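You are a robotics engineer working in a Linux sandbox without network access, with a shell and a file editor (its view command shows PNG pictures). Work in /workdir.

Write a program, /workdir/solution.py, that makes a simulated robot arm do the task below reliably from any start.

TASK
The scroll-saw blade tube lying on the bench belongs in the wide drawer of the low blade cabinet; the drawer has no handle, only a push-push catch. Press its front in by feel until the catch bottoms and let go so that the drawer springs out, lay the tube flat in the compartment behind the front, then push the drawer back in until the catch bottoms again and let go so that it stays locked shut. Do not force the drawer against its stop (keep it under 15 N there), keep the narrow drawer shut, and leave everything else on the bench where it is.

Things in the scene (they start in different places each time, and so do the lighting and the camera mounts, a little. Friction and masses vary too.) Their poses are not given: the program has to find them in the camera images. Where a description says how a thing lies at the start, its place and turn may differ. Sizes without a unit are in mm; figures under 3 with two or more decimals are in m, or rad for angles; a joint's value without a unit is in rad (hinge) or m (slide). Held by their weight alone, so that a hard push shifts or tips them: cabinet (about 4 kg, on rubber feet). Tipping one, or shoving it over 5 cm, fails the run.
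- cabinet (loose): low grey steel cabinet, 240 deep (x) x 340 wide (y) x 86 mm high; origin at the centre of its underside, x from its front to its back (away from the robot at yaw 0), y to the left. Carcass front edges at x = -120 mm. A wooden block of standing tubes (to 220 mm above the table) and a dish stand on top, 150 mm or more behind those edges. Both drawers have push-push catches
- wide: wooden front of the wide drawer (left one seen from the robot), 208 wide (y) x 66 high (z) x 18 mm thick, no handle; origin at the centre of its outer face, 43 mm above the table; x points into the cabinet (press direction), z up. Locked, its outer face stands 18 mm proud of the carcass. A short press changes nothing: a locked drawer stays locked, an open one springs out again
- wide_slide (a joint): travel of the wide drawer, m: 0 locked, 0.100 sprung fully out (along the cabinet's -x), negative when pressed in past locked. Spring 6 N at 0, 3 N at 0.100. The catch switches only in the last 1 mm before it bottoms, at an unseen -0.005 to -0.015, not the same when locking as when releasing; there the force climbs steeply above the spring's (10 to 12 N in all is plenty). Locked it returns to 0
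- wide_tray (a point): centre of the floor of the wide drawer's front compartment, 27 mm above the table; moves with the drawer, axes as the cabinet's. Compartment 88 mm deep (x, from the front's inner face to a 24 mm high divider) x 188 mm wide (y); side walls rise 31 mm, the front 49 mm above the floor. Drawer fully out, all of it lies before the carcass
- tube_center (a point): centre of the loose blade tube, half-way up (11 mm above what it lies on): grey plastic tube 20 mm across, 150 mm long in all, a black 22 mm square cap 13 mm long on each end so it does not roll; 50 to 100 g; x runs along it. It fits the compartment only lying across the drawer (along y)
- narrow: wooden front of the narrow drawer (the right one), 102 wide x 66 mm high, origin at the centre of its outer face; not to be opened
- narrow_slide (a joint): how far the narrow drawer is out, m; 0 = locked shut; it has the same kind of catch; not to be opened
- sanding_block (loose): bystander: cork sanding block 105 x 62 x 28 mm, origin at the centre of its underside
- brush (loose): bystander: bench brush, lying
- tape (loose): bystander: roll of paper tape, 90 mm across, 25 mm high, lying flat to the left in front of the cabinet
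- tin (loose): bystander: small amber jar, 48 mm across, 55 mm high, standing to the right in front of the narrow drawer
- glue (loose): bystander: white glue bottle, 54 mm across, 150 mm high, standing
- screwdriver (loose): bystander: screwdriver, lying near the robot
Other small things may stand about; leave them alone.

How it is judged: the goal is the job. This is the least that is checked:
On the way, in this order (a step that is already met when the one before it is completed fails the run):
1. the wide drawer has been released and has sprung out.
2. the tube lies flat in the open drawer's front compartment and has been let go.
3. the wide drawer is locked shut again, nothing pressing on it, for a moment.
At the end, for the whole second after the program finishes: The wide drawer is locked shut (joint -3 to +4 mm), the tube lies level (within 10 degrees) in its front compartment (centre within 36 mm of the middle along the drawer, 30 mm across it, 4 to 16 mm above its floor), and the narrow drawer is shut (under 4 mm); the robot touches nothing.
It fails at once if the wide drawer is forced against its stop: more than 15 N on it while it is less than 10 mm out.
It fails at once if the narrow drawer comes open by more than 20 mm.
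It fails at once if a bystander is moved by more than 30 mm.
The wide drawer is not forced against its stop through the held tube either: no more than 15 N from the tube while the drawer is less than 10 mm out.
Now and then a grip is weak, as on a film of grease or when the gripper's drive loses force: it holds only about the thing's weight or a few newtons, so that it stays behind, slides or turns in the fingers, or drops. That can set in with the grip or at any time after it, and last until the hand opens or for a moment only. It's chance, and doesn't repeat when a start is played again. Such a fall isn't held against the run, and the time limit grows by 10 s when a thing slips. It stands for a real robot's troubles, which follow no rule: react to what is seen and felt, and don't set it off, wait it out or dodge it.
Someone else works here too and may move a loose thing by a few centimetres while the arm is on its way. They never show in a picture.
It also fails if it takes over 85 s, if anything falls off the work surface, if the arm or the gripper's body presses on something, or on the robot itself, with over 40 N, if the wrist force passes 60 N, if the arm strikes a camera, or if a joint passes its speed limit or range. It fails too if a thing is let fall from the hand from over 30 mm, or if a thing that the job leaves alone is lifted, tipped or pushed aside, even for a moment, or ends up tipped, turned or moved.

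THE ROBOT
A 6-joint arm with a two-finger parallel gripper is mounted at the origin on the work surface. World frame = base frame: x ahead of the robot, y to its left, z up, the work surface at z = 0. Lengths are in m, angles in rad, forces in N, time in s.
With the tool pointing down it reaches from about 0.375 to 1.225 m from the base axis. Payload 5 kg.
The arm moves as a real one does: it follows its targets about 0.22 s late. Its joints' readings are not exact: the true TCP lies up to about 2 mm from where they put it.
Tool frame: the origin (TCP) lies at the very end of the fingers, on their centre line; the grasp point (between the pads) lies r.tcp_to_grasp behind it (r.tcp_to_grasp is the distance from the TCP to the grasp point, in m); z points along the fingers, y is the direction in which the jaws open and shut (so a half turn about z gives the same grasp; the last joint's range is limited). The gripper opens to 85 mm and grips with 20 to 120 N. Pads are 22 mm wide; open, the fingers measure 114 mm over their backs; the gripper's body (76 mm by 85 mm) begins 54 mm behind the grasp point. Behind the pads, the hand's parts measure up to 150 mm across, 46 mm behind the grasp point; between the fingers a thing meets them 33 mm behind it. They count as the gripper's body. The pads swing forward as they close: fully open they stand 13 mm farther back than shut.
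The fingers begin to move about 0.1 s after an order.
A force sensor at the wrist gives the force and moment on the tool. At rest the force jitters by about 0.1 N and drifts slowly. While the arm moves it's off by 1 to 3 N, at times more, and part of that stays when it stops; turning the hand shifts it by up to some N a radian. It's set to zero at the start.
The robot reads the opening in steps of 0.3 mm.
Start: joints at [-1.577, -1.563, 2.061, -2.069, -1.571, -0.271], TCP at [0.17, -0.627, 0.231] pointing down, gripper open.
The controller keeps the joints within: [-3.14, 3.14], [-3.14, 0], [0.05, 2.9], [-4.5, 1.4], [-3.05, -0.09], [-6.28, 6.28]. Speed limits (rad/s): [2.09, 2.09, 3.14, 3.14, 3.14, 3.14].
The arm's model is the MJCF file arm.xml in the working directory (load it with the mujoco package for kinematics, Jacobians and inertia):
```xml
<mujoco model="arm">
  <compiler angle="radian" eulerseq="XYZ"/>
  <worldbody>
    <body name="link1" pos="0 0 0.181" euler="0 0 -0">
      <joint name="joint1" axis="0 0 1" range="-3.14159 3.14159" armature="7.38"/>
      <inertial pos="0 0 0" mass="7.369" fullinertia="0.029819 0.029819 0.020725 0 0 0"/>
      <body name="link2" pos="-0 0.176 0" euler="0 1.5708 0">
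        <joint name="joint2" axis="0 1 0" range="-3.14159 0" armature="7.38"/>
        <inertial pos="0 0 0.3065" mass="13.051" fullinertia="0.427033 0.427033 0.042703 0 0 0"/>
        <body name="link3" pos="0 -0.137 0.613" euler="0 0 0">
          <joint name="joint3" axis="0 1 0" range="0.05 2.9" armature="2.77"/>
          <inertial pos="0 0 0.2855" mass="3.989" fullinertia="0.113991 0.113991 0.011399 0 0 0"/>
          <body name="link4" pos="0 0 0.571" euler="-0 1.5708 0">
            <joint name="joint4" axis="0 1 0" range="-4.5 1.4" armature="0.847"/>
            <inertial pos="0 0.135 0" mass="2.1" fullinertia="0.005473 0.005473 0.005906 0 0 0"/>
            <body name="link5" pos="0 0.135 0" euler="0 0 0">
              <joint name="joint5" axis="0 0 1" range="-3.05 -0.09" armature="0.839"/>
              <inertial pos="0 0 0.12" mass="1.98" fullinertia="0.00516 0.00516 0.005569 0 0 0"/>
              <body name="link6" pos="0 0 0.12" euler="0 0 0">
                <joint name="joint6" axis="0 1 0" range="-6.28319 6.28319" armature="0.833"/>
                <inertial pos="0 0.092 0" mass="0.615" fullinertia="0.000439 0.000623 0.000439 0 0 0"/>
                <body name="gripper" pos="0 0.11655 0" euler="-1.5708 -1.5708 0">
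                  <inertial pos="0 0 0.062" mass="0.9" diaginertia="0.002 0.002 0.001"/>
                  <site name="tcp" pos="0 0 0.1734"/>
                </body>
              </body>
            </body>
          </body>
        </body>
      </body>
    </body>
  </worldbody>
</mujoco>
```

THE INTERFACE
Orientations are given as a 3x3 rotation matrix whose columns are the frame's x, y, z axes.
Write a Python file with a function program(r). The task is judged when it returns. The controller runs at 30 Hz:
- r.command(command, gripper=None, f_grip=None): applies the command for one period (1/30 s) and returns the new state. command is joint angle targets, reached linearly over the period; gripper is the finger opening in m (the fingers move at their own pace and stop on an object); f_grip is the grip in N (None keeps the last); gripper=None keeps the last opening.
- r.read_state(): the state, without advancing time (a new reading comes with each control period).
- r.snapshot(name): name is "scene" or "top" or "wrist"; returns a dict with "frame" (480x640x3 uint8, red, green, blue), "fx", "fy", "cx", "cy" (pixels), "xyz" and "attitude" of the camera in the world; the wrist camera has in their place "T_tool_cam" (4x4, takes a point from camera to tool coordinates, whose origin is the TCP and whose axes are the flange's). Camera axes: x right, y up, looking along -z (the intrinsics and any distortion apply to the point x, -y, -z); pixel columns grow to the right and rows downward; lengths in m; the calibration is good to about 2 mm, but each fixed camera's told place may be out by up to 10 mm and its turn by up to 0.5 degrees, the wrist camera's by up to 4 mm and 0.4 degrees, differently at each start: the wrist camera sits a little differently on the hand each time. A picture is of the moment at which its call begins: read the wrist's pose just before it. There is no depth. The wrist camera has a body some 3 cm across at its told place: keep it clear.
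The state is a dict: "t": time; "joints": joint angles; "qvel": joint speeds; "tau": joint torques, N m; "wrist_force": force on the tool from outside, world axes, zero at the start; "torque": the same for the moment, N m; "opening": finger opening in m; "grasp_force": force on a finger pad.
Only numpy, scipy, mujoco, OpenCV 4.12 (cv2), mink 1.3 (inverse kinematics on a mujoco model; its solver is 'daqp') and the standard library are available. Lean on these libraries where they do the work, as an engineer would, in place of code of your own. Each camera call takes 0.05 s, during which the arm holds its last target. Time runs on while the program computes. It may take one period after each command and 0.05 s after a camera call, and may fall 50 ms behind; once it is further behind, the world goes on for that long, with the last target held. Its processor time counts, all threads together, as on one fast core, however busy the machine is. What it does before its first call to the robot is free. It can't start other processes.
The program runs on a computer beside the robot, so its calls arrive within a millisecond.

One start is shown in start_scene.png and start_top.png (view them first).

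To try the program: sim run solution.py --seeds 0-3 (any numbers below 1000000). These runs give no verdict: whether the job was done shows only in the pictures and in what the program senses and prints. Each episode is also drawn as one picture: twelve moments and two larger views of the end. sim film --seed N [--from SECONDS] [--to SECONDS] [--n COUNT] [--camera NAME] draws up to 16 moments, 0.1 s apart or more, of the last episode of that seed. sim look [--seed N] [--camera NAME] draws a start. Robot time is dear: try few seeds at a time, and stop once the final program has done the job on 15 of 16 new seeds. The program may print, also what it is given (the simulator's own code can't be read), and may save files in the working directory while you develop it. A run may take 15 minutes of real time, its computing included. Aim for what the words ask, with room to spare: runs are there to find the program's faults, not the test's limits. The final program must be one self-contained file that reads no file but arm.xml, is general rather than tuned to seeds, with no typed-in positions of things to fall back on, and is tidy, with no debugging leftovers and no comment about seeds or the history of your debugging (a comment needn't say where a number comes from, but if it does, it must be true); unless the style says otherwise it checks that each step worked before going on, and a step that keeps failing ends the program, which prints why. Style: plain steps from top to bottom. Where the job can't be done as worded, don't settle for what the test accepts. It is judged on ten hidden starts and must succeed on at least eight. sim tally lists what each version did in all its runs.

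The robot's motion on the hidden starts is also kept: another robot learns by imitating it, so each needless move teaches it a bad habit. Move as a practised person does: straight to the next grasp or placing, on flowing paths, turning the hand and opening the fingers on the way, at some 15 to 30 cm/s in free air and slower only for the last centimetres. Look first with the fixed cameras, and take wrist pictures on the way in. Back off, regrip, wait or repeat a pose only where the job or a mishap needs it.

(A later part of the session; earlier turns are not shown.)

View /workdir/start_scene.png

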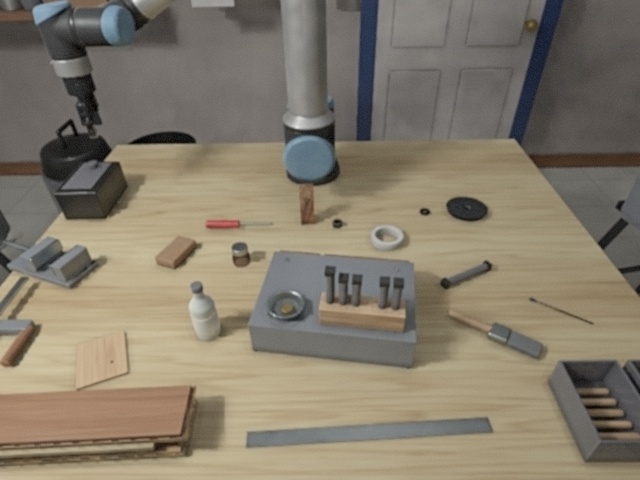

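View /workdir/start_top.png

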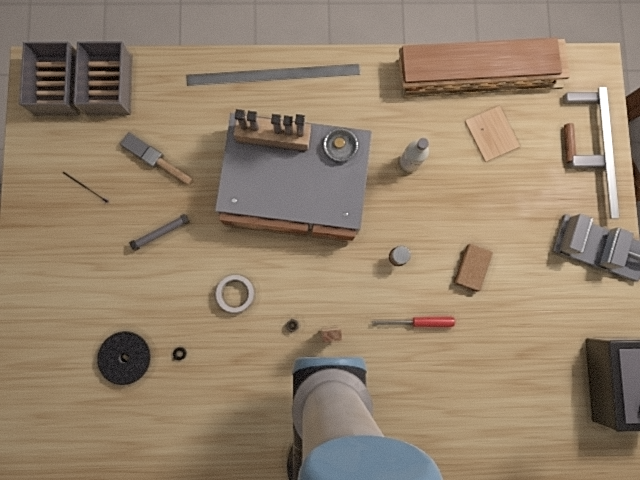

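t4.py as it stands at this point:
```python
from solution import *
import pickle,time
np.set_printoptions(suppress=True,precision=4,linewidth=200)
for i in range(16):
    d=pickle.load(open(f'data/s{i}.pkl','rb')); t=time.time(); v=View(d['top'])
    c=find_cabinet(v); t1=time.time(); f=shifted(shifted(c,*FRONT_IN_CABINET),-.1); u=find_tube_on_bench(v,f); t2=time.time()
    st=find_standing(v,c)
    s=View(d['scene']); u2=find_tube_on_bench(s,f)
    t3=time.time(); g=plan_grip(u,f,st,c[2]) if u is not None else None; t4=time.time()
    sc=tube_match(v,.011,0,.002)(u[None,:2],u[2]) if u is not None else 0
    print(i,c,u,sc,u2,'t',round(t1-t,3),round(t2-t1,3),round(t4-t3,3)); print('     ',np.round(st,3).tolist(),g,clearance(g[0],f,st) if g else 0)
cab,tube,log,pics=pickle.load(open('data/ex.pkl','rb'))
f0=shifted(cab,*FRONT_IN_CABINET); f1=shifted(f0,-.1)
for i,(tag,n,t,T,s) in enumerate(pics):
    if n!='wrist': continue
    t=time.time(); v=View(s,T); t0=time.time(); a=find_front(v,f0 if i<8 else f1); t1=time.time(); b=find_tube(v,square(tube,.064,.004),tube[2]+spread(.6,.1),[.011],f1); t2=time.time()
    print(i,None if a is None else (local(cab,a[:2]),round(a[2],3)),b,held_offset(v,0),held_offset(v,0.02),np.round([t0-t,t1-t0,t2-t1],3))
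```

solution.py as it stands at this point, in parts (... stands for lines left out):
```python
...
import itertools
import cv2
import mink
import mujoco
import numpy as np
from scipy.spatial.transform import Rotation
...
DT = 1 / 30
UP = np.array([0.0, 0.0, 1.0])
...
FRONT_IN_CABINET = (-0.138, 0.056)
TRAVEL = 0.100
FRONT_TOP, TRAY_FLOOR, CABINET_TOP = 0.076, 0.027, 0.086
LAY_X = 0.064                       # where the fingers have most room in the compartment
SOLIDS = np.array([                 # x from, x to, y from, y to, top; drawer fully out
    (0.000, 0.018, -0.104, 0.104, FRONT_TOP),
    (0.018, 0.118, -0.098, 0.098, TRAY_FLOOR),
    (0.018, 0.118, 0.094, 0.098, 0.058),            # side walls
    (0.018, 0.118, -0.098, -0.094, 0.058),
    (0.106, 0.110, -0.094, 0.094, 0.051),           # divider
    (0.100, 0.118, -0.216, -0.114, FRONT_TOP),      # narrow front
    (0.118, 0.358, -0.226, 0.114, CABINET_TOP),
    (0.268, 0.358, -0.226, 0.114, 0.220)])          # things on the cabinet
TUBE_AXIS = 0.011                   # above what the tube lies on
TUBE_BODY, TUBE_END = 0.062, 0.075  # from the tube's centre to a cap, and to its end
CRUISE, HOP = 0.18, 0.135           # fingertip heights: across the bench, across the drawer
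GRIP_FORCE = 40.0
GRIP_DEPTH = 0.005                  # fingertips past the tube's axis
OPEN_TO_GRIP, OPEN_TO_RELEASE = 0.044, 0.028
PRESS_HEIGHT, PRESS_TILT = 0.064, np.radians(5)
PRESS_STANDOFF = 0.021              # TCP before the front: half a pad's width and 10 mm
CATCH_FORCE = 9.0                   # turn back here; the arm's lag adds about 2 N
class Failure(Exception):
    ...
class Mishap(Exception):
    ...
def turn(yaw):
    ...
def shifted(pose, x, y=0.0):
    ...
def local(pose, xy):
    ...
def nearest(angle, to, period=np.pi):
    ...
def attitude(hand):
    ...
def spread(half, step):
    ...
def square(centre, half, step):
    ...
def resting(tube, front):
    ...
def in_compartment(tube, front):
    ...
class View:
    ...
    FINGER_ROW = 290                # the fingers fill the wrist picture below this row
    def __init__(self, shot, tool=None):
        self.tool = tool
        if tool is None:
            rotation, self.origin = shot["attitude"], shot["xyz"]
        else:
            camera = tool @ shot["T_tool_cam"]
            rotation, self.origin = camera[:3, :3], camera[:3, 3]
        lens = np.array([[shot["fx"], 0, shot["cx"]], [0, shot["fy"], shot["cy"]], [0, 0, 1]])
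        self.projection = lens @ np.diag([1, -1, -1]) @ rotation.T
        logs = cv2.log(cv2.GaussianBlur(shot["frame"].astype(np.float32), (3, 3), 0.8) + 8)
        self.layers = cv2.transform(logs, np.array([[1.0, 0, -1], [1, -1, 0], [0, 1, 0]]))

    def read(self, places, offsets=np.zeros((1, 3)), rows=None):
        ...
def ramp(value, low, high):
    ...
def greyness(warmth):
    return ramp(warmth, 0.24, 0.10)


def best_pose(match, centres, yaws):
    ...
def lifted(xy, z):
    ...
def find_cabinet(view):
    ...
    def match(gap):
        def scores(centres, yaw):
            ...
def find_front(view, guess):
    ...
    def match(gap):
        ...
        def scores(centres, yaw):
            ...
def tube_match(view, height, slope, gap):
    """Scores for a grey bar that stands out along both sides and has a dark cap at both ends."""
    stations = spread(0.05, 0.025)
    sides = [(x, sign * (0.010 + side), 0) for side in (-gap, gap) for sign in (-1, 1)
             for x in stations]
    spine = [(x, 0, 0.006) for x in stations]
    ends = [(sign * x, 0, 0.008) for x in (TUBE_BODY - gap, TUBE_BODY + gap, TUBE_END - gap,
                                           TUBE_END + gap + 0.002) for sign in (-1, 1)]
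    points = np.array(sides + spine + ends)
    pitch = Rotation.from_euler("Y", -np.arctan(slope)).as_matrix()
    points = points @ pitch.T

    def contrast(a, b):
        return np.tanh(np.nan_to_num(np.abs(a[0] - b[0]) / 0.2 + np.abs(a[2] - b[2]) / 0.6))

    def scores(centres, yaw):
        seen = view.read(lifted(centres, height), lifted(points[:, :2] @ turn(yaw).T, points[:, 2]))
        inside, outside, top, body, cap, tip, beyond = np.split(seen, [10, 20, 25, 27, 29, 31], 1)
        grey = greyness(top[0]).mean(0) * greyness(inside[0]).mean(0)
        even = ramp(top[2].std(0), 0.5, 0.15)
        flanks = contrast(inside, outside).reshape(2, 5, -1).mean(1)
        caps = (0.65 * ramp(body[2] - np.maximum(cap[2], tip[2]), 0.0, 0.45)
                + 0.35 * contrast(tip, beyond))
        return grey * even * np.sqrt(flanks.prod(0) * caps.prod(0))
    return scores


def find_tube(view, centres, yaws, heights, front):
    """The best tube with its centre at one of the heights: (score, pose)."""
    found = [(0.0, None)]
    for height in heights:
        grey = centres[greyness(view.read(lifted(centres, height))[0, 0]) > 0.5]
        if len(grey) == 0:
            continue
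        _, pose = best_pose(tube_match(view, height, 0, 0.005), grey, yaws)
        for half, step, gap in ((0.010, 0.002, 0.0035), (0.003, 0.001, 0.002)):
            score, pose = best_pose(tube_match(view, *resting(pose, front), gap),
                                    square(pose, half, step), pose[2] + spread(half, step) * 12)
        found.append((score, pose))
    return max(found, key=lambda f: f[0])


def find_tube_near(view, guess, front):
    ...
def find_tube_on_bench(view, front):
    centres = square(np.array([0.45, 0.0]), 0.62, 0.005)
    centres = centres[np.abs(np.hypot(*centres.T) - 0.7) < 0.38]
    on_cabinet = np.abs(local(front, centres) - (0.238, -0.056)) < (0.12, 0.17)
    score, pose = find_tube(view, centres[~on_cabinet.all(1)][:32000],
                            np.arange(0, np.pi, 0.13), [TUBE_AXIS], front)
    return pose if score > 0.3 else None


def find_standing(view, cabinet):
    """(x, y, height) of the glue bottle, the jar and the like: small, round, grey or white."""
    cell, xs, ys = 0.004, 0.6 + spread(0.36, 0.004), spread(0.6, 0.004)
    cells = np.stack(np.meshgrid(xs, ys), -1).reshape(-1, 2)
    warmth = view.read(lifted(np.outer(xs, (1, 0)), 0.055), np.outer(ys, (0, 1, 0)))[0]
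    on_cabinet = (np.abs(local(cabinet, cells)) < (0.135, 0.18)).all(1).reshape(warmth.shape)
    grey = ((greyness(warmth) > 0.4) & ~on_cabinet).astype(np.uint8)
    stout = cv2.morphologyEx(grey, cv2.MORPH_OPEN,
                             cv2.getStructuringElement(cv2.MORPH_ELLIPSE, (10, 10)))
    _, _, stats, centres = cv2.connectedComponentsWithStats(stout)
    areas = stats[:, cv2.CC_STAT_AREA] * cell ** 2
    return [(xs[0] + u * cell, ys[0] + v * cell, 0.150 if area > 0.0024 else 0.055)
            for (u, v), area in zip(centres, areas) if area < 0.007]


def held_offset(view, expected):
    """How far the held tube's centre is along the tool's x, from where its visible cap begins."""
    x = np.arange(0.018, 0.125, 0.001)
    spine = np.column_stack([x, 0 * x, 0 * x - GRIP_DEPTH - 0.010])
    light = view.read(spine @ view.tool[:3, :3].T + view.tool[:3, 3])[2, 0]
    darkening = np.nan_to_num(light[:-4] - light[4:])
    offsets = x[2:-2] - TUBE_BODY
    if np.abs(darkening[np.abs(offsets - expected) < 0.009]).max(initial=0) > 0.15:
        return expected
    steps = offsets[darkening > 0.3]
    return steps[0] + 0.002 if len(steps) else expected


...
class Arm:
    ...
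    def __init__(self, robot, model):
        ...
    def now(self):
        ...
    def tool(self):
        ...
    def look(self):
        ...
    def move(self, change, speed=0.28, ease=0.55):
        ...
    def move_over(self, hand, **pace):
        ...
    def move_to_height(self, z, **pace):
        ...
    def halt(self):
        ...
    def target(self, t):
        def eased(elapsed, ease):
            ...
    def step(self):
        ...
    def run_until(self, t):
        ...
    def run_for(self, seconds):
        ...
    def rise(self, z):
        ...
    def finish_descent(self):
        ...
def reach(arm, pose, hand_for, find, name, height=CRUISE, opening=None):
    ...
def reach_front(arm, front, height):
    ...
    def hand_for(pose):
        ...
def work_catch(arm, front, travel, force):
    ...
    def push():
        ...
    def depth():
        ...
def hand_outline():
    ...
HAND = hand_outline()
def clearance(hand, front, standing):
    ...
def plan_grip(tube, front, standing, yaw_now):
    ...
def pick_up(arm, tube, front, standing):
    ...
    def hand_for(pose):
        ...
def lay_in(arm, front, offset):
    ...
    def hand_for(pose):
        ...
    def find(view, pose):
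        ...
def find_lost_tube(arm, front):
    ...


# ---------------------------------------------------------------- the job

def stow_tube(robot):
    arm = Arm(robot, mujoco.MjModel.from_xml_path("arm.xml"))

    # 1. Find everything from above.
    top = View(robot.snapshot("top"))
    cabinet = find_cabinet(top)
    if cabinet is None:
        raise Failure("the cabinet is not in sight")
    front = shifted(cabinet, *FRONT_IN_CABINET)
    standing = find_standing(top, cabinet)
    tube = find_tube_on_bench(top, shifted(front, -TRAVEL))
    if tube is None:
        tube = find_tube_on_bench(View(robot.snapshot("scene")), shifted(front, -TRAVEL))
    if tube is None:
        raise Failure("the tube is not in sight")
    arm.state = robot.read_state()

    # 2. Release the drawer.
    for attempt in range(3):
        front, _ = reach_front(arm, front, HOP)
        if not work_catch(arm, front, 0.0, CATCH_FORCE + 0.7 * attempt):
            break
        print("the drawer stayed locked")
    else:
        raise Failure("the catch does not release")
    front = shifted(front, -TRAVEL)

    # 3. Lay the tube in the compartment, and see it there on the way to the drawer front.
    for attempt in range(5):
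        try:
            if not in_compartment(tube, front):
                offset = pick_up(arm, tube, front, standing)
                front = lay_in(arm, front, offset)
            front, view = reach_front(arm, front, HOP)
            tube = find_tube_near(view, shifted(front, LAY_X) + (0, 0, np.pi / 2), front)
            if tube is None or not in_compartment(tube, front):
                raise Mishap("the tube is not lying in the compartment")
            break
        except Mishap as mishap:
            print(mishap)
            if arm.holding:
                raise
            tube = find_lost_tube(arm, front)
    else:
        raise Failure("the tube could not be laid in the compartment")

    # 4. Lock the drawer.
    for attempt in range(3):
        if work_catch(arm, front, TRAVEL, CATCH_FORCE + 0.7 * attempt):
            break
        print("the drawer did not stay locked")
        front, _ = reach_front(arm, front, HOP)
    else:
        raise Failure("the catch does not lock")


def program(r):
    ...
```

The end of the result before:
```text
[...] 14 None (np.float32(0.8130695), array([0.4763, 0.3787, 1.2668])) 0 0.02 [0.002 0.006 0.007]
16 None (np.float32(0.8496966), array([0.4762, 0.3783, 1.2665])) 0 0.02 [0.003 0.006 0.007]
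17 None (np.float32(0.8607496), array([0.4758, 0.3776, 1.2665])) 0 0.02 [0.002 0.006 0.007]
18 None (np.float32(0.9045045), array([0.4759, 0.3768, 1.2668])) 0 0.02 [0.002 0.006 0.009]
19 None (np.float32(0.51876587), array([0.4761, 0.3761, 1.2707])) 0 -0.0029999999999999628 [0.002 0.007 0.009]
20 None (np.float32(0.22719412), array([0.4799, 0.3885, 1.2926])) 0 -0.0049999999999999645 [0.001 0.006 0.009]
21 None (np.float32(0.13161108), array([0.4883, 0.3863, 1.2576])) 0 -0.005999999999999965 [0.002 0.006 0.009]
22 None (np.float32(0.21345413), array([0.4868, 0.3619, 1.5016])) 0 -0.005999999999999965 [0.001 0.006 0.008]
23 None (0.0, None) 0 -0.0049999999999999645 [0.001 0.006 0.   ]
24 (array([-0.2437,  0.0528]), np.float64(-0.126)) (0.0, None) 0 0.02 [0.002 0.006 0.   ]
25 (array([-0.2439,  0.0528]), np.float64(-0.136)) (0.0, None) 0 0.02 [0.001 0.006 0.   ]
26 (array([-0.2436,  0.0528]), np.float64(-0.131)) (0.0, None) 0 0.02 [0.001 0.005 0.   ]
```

```bash
cd /workdir; python - <<'E'
s=open('solution.py').read()
s=s.replace('''        self.projection = lens @ np.diag([1, -1, -1]) @ rotation.T
''','''        self.projection = lens @ np.diag([1, -1, -1]) @ rotation.T
        self.pixel = self.origin[2] / shot["fx"]        # roughly, on the bench
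''')
s=s.replace('''    stations = spread(0.05, 0.025)
''','''    gap = max(gap, 1.5 * view.pixel)
    stations = spread(0.05, 0.025)
''')
s=s.replace('''    centres = square(np.array([0.45, 0.0]), 0.62, 0.005)
    centres = centres[np.abs(np.hypot(*centres.T) - 0.7) < 0.38]
    on_cabinet = np.abs(local(front, centres) - (0.238, -0.056)) < (0.12, 0.17)
    score, pose = find_tube(view, centres[~on_cabinet.all(1)][:32000],
                            np.arange(0, np.pi, 0.13), [TUBE_AXIS], front)
''','''    centres = square(np.zeros(2), 1.0, 0.005)
    in_reach = (np.abs(np.hypot(*centres.T) - 0.66) < 0.32) & (centres[:, 0] > 0.15)
    on_cabinet = (np.abs(local(front, centres) - (0.238, -0.056)) < (0.12, 0.17)).all(1)
    score, pose = find_tube(view, centres[in_reach & ~on_cabinet], np.arange(0, np.pi, 0.13),
                            [TUBE_AXIS], front)
''')
s=s.replace('''        grey = centres[greyness(view.read(lifted(centres, height))[0, 0]) > 0.5]
''','''        grey = np.vstack([part[greyness(view.read(lifted(part, height))[0, 0]) > 0.5]
                          for part in np.array_split(centres, 4)])
''')
a=s.index('def find_standing'); b=s.index('def held_offset')
s=s[:a]+'''def find_standing(top, scene, cabinet):
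    """(x, y, height) of small, stout, grey or white things such as the jar and the glue bottle.
    They are found from above; the view from the side tells which are tall."""
    cell, xs, ys = 0.004, 0.6 + spread(0.36, 0.004), spread(0.6, 0.004)
    cells = np.stack(np.meshgrid(xs, ys), -1).reshape(-1, 2)
    warmth = top.read(lifted(np.outer(xs, (1, 0)), 0.055), np.outer(ys, (0, 1, 0)))[0]
    on_cabinet = (np.abs(local(cabinet, cells)) < (0.135, 0.18)).all(1).reshape(warmth.shape)
    grey = ((greyness(warmth) > 0.3) & ~on_cabinet).astype(np.uint8)
    stout = cv2.morphologyEx(grey, cv2.MORPH_OPEN,
                             cv2.getStructuringElement(cv2.MORPH_ELLIPSE, (7, 7)))
    _, _, stats, centres = cv2.connectedComponentsWithStats(stout)
    standing = []
    for centre in centres[stats[:, cv2.CC_STAT_AREA] * cell ** 2 < 0.007] * cell + (xs[0], ys[0]):
        column = lifted(np.tile(centre, (6, 1)), np.linspace(0.05, 0.10, 6))
        side_view = greyness(scene.read(column, np.outer(spread(0.02, 0.01), (0, 1, 0)))[0])
        standing.append((*centre, 0.150 if side_view.min(axis=1).max() > 0.4 else 0.055))
    return standing


'''+s[b:]
s=s.replace('''    top = View(robot.snapshot("top"))
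''','''    top, scene = View(robot.snapshot("top")), View(robot.snapshot("scene"))
''').replace('find_standing(top, cabinet)','find_standing(top, scene, cabinet)').replace('find_tube_on_bench(View(robot.snapshot("scene")), shifted','find_tube_on_bench(scene, shifted').replace("Find everything from above.","Find everything with the fixed cameras.")
open('solution.py','w').write(s)
E
cat > t4.py <<'E'
from solution import *
import pickle,time,glob
np.set_printoptions(suppress=True,precision=3,linewidth=200)
ims=[]
for i in range(16):
    d=pickle.load(open(f'data/s{i}.pkl','rb')); t=time.time(); v=View(d['top']);s=View(d['scene'])
    c=find_cabinet(v); t1=time.time(); f=shifted(shifted(c,*FRONT_IN_CABINET),-.1); u=find_tube_on_bench(v,f); t2=time.time()
    st=find_standing(v,s,c)
    u2=find_tube_on_bench(s,f)
    t3=time.time(); g=plan_grip(u,f,st,c[2]) if u is not None else None; t4=time.time()
    sc=tube_match(v,.011,0,.002)(u[None,:2],u[2]) if u is not None else 0
    cs=square(np.array([.6,0]),.6,.005); cs=cs[(np.linalg.norm(cs-u[:2],axis=1)>.05)&(cs[:,0]>.15)&(cs[:,0]<1)&(np.abs(local(c,cs))>(.12,.17)).any(1)]
    print(i,u,sc,'2nd',find_tube(v,cs,np.arange(0,np.pi,.13),[.011],f)[0],u2,'t',round(t2-t1,3),round(t4-t3,3),g,round(clearance(g[0],f,st),3))
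    im=d['top']['frame'][...,::-1].copy()
    for x,y,h in st:
        q=v.projection@(np.array([x,y,.055])-v.origin); cv2.circle(im,(int(q[0]/q[2]),int(q[1]/q[2])),14,(0,0,255) if h>.1 else (0,255,0),2)
    ims.append(im[60:400,60:540])
cv2.imwrite('m.png',np.vstack([np.hstack(ims[i*4:i*4+4]) for i in range(4)]))
E
python t4.py
```

View /workdir/m.png

```text
0 [0.559 0.437 1.321] [0.795] 2nd 0.33496344 None t 0.048 0.0 (array([0.559, 0.437, 0.006, 1.321, 0.   , 0.   ]), 0) 0.082
1 [0.485 0.382 1.251] [0.737] 2nd 0.28937027 None t 0.044 0.0 (array([0.485, 0.382, 0.006, 1.251, 0.   , 0.   ]), 0) 0.086
2 [0.567 0.381 0.792] [0.601] 2nd 0.3374045 [0.57  0.386 0.793] t 0.051 0.0 (array([0.567, 0.381, 0.006, 0.792, 0.   , 0.   ]), 0) 0.088
Traceback (most recent call last):
  File "/workdir/t4.py", line 12, in <module>
    cs=square(np.array([.6,0]),.6,.005); cs=cs[(np.linalg.norm(cs-u[:2],axis=1)>.05)&(cs[:,0]>.15)&(cs[:,0]<1)&(np.abs(local(c,cs))>(.12,.17)).any(1)]
                                                                  ~^^^^
TypeError: 'NoneType' object is not subscriptable
```

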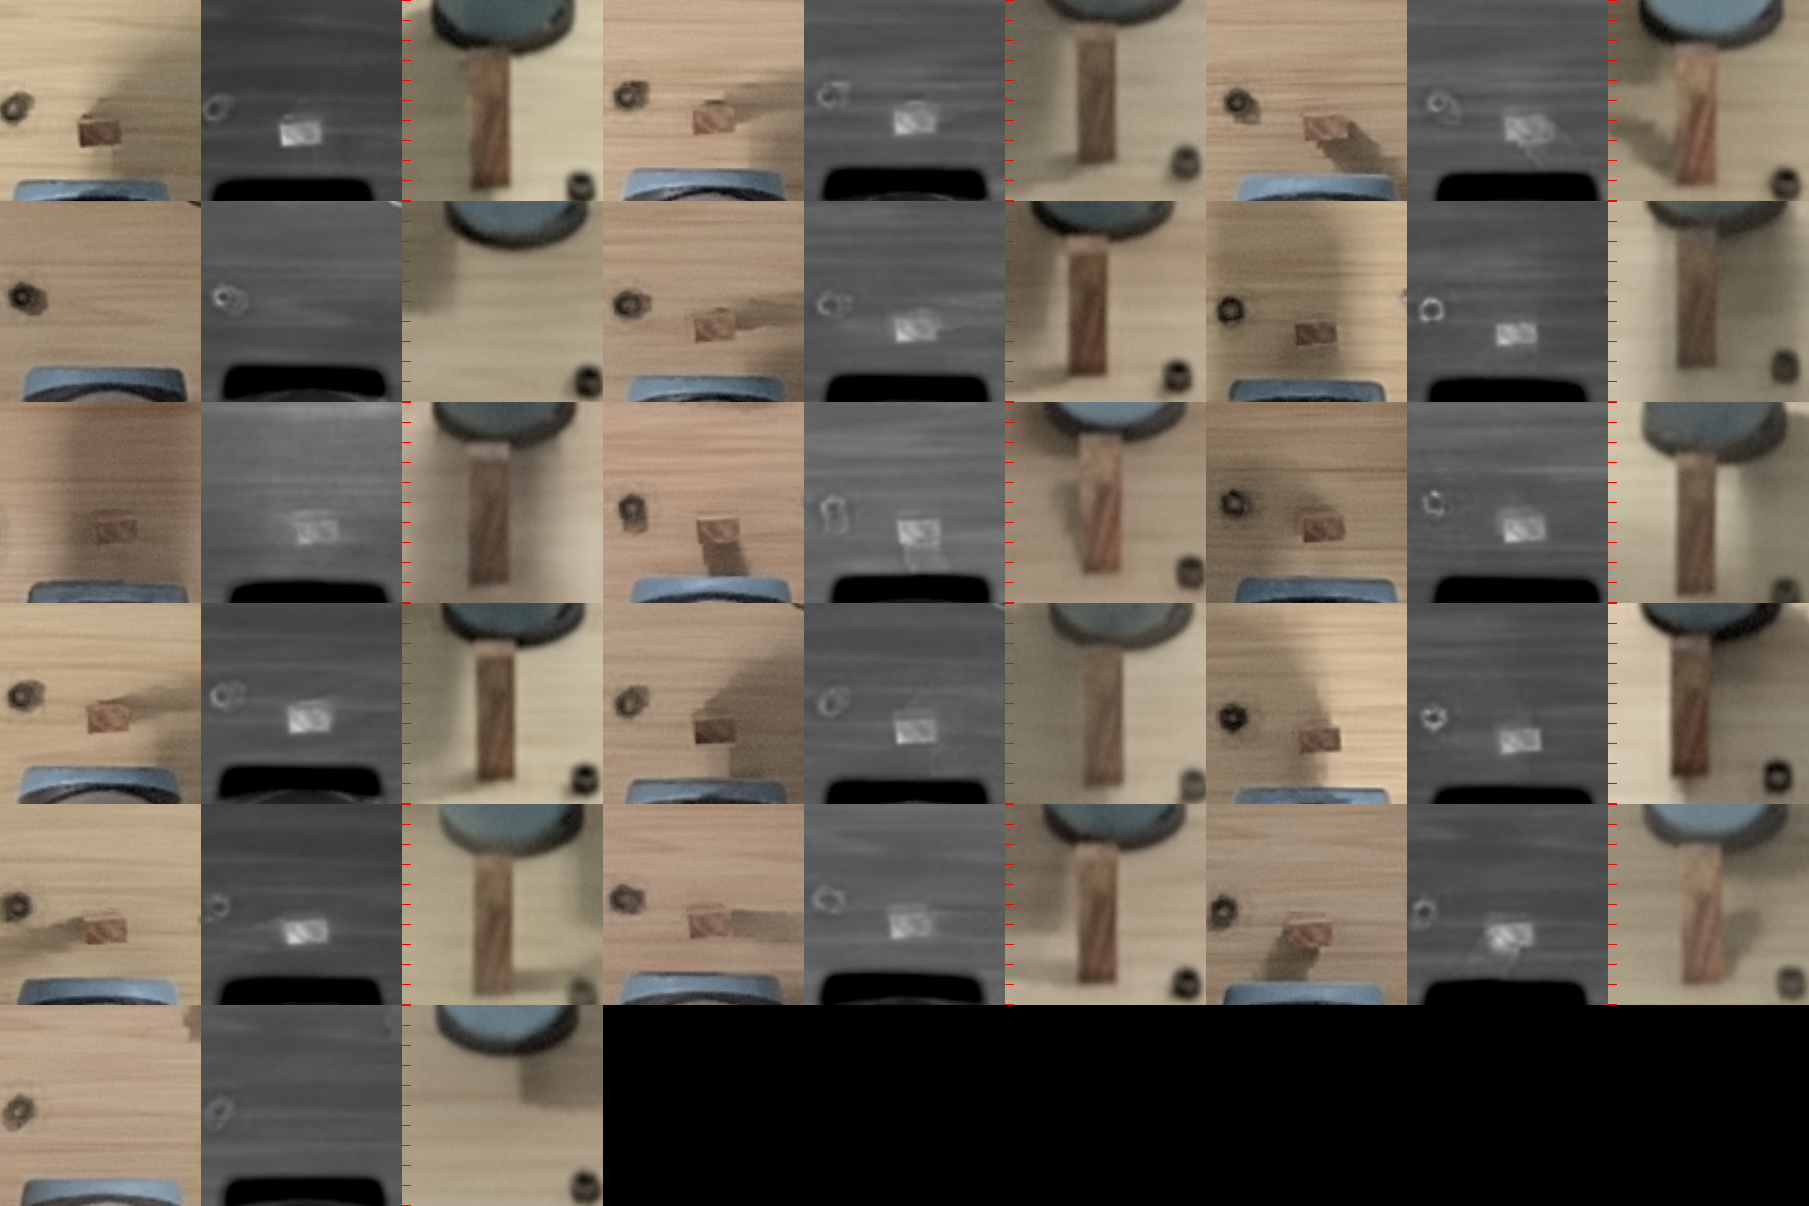

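```bash
cd /workdir; cat > t5.py <<'E'
import solution,inspect
from solution import *
import pickle,time,glob
np.set_printoptions(suppress=True,precision=2,linewidth=200)
src=inspect.getsource(tube_match).replace("        return grey *","        if len(centres)==1: print('   ',grey,even,flanks.T,caps.T,top[0].mean(),inside[0].mean(),outside[0].mean(),(body[2]-cap[2]).T,(body[2]-tip[2]).T)\n        return grey *")
exec(src,solution.__dict__)
G=[(.559,.437,1.326),(.485,.382,1.257),(.567,.381,.803),(.49,.51,1.17),(.498,-.387,.951),(.482,.388,.323),(.514,-.253,.096),(.434,.506,.75),(.599,-.263,.602),(.509,-.269,2.487),(.55,.45,1.35),(.345,-.374,1.143),(.457,.361,.881),(.542,.436,.375),(.577,-.419,1.44),(.51,-.36,2.1)]
for i in range(16):
    d=pickle.load(open(f'data/s{i}.pkl','rb')); v=View(d['top']); c=find_cabinet(v); f=shifted(shifted(c,*FRONT_IN_CABINET),-.1)
    g=np.array(G[i]); s,u=find_tube(v,square(g,.08,.005),g[2]+spread(.4,.13),[.011],f)
    cs=square(np.array([.6,0]),.6,.005); cs=cs[(np.linalg.norm(cs-u[:2],axis=1)>.05)&(cs[:,0]>.15)&(cs[:,0]<1)&(np.abs(local(c,cs))>(.12,.17)).any(1)]
    s2,u2=find_tube(v,cs,np.arange(0,np.pi,.13),[.011],f)
    print(i,round(s,2),u,round(s2,2),u2)
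    solution.tube_match(v,.011,0,.002)(u[None,:2],u[2]); solution.tube_match(v,.011,0,.002)(u2[None,:2],u2[2])
E
python t5.py
```

```text
0 0.79 [0.56 0.44 1.32] 0.33 [0.23 0.01 1.51]
    [0.97] [1.] [[0.91 0.78]] [[0.98 0.98]] 0.030324375 0.102476336 0.33173203 [[0.59 0.63]] [[0.57 0.81]]
    [1.] [0.94] [[0.95 0.85]] [[0.36 0.4 ]] -0.25287932 -0.1650229 0.06678535 [[0.08 0.05]] [[0.07 0.1 ]]
1 0.74 [0.48 0.38 1.25] 0.29 [0.24 0.   1.57]
    [0.94] [1.] [[0.89 0.75]] [[0.96 0.98]] 0.033140868 0.10510588 0.31366965 [[0.6  0.58]] [[0.6  0.65]]
    [1.] [1.] [[0.96 0.95]] [[0.24 0.32]] -0.2692142 -0.19816081 0.04945659 [[0.04 0.01]] [[0.04 0.  ]]
2 0.6 [0.57 0.38 0.79] 0.34 [ 0.23 -0.01  1.57]
    [0.84] [1.] [[0.78 0.81]] [[0.95 0.85]] 0.041193444 0.12179683 0.25185642 [[0.52 0.38]] [[0.6  0.38]]
    [1.] [1.] [[0.94 0.94]] [[0.42 0.29]] -0.2694624 -0.21049616 0.004516342 [[0.09 0.01]] [[0.17 0.01]]
3 0.26 [0.48 0.47 1.21] 0.35 [ 0.25 -0.01  1.56]
    [0.58] [1.] [[0.82 0.81]] [[0.46 0.42]] 0.061241727 0.15917471 0.2888413 [[0.1  0.11]] [[0.85 0.17]]
    [1.] [1.] [[0.97 0.94]] [[0.43 0.3 ]] -0.27597463 -0.18524303 0.049627136 [[0.1  0.01]] [[0.19 0.03]]
4 0.69 [ 0.5  -0.39  0.95] 0.36 [ 0.24 -0.    1.62]
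    [0.89] [1.] [[0.8  0.78]] [[0.98 0.98]] 0.040724076 0.11553311 0.29686707 [[0.65 0.73]] [[0.65 0.7 ]]
    [1.] [1.] [[0.96 0.92]] [[0.43 0.34]] -0.28132424 -0.18889979 0.023972953 [[0.13 0.01]] [[0.15 0.01]]
5 0.49 [0.48 0.39 0.32] 0.34 [ 0.23 -0.    1.55]
    [0.59] [1.] [[0.85 0.87]] [[0.97 0.97]] 0.055906594 0.15767628 0.31176102 [[0.59 0.51]] [[0.5  0.48]]
    [1.] [1.] [[0.97 0.97]] [[0.32 0.37]] -0.274568 -0.17719978 0.065165505 [[-0.    0.04]] [[-0.06  0.06]]
6 0.54 [ 0.51 -0.25  0.09] 0.29 [0.23 0.   1.69]
    [0.79] [1.] [[0.81 0.76]] [[0.89 0.86]] 0.053443424 0.12926194 0.31686088 [[0.44 0.4 ]] [[0.41 0.42]]
    [1.] [1.] [[0.83 0.92]] [[0.22 0.42]] -0.2030174 -0.1447409 0.0529822 [[0.04 0.05]] [[0.07 0.27]]
7 0.75 [0.43 0.51 0.75] 0.34 [ 0.24 -0.01  1.57]
    [0.92] [1.] [[0.82 0.85]] [[0.97 0.98]] 0.030355353 0.11092249 0.28992683 [[0.58 0.65]] [[0.6  0.78]]
    [1.] [1.] [[0.97 0.95]] [[0.41 0.3 ]] -0.2771725 -0.20913494 0.04015906 [[0.07 0.02]] [[0.12 0.03]]
8 0.76 [ 0.6  -0.26  0.6 ] 0.29 [ 0.23 -0.01  1.65]
    [1.] [1.] [[0.78 0.78]] [[0.97 0.96]] 0.02151098 0.08200027 0.2536085 [[0.53 0.65]] [[0.54 0.64]]
    [1.] [1.] [[0.93 0.9 ]] [[0.27 0.33]] -0.2869112 -0.205893 -0.009116248 [[0.03 0.02]] [[0.05 0.04]]
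9 0.43 [ 0.51 -0.27  2.49] 0.31 [0.25 0.   1.57]
    [0.57] [1.] [[0.78 0.77]] [[0.97 0.97]] 0.07902628 0.1603274 0.3028762 [[0.63 0.55]] [[0.63 0.55]]
    [1.] [1.] [[0.97 0.96]] [[0.27 0.32]] -0.25143132 -0.1824179 0.08273609 [[0.03 0.01]] [[0.04 0.01]]
10 0.47 [0.54 0.4  1.38] 0.3 [ 0.23 -0.01  1.47]
    [0.67] [1.] [[0.79 0.67]] [[0.92 0.96]] 0.078000024 0.14559698 0.3036136 [[0.56 0.59]] [[0.56 0.69]]
    [0.98] [0.97] [[0.89 0.83]] [[0.4  0.33]] -0.18501267 -0.10530789 0.10551566 [[0.08 0.06]] [[0.09 0.11]]
11 0.71 [ 0.34 -0.37  1.14] 0.35 [ 0.23 -0.    1.66]
    [0.9] [1.] [[0.85 0.77]] [[0.98 0.96]] 0.038988024 0.11303367 0.30017692 [[0.66 0.58]] [[0.75 0.6 ]]
    [1.] [1.] [[0.91 0.91]] [[0.41 0.32]] -0.2545282 -0.18715818 0.037902758 [[0.1 0. ]] [[0.11 0.01]]
12 0.69 [0.46 0.36 0.88] 0.33 [ 0.24 -0.01  1.52]
    [0.9] [1.] [[0.83 0.83]] [[0.97 0.87]] 0.025793377 0.112733826 0.259556 [[0.46 0.38]] [[0.46 0.43]]
    [1.] [1.] [[0.95 0.93]] [[0.36 0.34]] -0.26968816 -0.207877 0.021422466 [[0.03 0.09]] [[0.03 0.11]]
13 0.27 [0.54 0.44 0.38] 0.35 [0.24 0.   1.58]
    [0.74] [1.] [[0.89 0.69]] [[0.35 0.64]] 0.06752727 0.13663869 0.31241304 [[0.04 0.25]] [[0.05 0.25]]
    [1.] [1.] [[0.96 0.95]] [[0.37 0.34]] -0.25042138 -0.18161649 0.056998998 [[0.12 0.03]] [[0.18 0.04]]
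14 0.82 [ 0.58 -0.42  1.43] 0.31 [ 0.23 -0.    1.57]
    [0.99] [1.] [[0.77 0.94]] [[0.98 0.96]] 0.030242953 0.0908309 0.32019395 [[0.62 0.5 ]] [[0.71 0.5 ]]
    [1.] [1.] [[0.93 0.94]] [[0.32 0.35]] -0.2769308 -0.22411163 -0.040706266 [[0.02 0.05]] [[0.06 0.12]]
15 0.28 [ 0.51 -0.42  2.09] 0.34 [ 0.24 -0.01  1.56]
    [0.65] [1.] [[0.72 0.73]] [[0.59 0.63]] 0.06533948 0.14904308 0.2560587 [[0.29 0.21]] [[0.22 0.28]]
    [1.] [1.] [[0.92 0.94]] [[0.36 0.36]] -0.2104377 -0.12851913 0.10550193 [[0.03 0.08]] [[0.06 0.12]]
```

```bash
cd /workdir; python - <<'E'
s=open('solution.py').read()
s=s.replace("    return ramp(warmth, 0.24, 0.10)","    return ramp(np.abs(warmth - 0.03), 0.21, 0.08)")
s=s.replace("grey = greyness(top[0]).mean(0) * greyness(inside[0]).mean(0)","grey = greyness(top[0]).mean(0) * np.sqrt(greyness(inside[0]).mean(0))")
s=s.replace('''(0.65 * ramp(body[2] - np.maximum(cap[2], tip[2]), 0.0, 0.45)
                + 0.35 * contrast(tip, beyond))''','''(0.4 * ramp(body[2] - np.maximum(cap[2], tip[2]), 0.0, 0.45)
                + 0.3 * contrast(tip, beyond) + 0.3 * contrast(body, beyond))''')
open('solution.py','w').write(s)
E
python t5.py | grep -v '^  '; python t4.py
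```

View /workdir/m.png

```text
0 0.81 [0.56 0.44 1.32] 0.34 [0.21 0.01 1.47]
1 0.77 [0.48 0.38 1.25] 0.34 [ 0.21 -0.01  1.37]
2 0.68 [0.57 0.38 0.79] 0.34 [0.89 0.56 1.69]
3 0.48 [0.48 0.48 1.25] 0.36 [ 0.75 -0.04  1.47]
4 0.74 [ 0.5  -0.39  0.95] 0.35 [ 0.21 -0.01  1.4 ]
5 0.65 [0.48 0.39 0.32] 0.3 [0.81 0.05 1.45]
6 0.64 [ 0.51 -0.25  0.09] 0.27 [ 0.76 -0.14  1.58]
7 0.8 [0.43 0.51 0.75] 0.27 [ 0.2  -0.    1.75]
8 0.74 [ 0.6  -0.26  0.61] 0.35 [1.   0.6  0.37]
9 0.58 [ 0.51 -0.27  2.5 ] 0.38 [ 0.22 -0.01  1.42]
10 0.58 [0.54 0.4  1.38] 0.35 [ 0.87 -0.11  1.46]
11 0.76 [ 0.34 -0.37  1.15] 0.29 [ 0.79 -0.19  1.46]
12 0.75 [0.46 0.36 0.88] 0.28 [0.84 0.04 1.5 ]
13 0.44 [0.54 0.44 0.38] 0.28 [ 0.21 -0.01  1.38]
14 0.81 [ 0.58 -0.42  1.42] 0.26 [0.93 0.51 0.15]
15 0.43 [ 0.51 -0.42  2.09] 0.26 [0.77 0.   1.44]
0 [0.559 0.437 1.322] [0.809] 2nd 0.34263653 None t 0.05 0.0 (array([0.559, 0.437, 0.006, 1.322, 0.   , 0.   ]), 0) 0.082
1 [0.485 0.382 1.25 ] [0.769] 2nd 0.34243864 None t 0.042 0.0 (array([0.485, 0.382, 0.006, 1.25 , 0.   , 0.   ]), 0) 0.087
2 [0.568 0.381 0.793] [0.675] 2nd 0.33947876 [0.57  0.386 0.799] t 0.048 0.0 (array([0.568, 0.381, 0.006, 0.793, 0.   , 0.   ]), 0) 0.088
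3 [0.481 0.478 1.246] [0.469] 2nd 0.3608367 [0.467 0.48  1.253] t 0.04 0.0 (array([0.481, 0.478, 0.006, 1.246, 0.   , 0.   ]), 0) 0.154
4 [ 0.5   -0.386  0.945] [0.741] 2nd 0.34929684 [ 0.501 -0.397  0.986] t 0.048 0.0 (array([ 0.5  , -0.386,  0.006,  0.945,  0.   ,  0.   ]), 0) 0.08
5 [0.481 0.388 0.322] [0.65] 2nd 0.30390534 None t 0.048 0.005 (array([ 0.51 ,  0.397,  0.007,  0.322,  0.   , -0.17 ]), -0.03) 0.008
6 [ 0.513 -0.254  0.094] [0.642] 2nd 0.26983872 [ 0.519 -0.251  0.089] t 0.049 0.004 (array([ 0.483, -0.256,  0.007,  0.094,  0.   ,  0.17 ]), 0.03) 0.01
7 [0.433 0.507 0.747] [0.797] 2nd 0.26981676 None t 0.049 0.0 (array([0.433, 0.507, 0.006, 0.747, 0.   , 0.   ]), 0) 0.079
8 [ 0.599 -0.265  0.606] [0.734] 2nd 0.3499216 None t 0.053 0.0 (array([ 0.599, -0.265,  0.006,  0.606,  0.   ,  0.   ]), 0) 0.037
9 [ 0.509 -0.268  2.495] [0.573] 2nd 0.37967032 [ 0.497 -0.269  2.496] t 0.043 0.0 (array([ 0.509, -0.268,  0.006, -0.646, -0.   ,  0.   ]), 0) 0.054
10 [0.544 0.401 1.38 ] [0.576] 2nd 0.3471711 [0.394 0.856 2.256] t 0.048 0.0 (array([0.544, 0.401, 0.006, 1.38 , 0.   , 0.   ]), 0) 0.077
11 [ 0.345 -0.373  1.148] [0.757] 2nd 0.29086593 None t 0.065 0.0 (array([ 0.345, -0.373,  0.006,  1.148,  0.   ,  0.   ]), 0) 0.104
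12 [0.456 0.361 0.878] [0.757] 2nd 0.28153148 [0.41  0.834 2.248] t 0.05 0.004 (array([ 0.476,  0.384,  0.007,  0.878,  0.   , -0.17 ]), -0.03) 0.012
13 [0.545 0.438 0.376] [0.442] 2nd 0.28001216 [0.537 0.431 0.398] t 0.054 0.0 (array([0.545, 0.438, 0.006, 0.376, 0.   , 0.   ]), 0) 0.076
14 [ 0.577 -0.42   1.423] [0.81] 2nd 0.25669378 [ 0.58  -0.419  1.449] t 0.052 0.0 (array([ 0.577, -0.42 ,  0.006,  1.423,  0.   ,  0.   ]), 0) 0.077
15 [ 0.507 -0.425  2.094] [0.429] 2nd 0.2605261 [ 0.508 -0.422  2.089] t 0.056 0.0 (array([ 0.507, -0.425,  0.006, -1.048, -0.   ,  0.   ]), 0) 0.076
```

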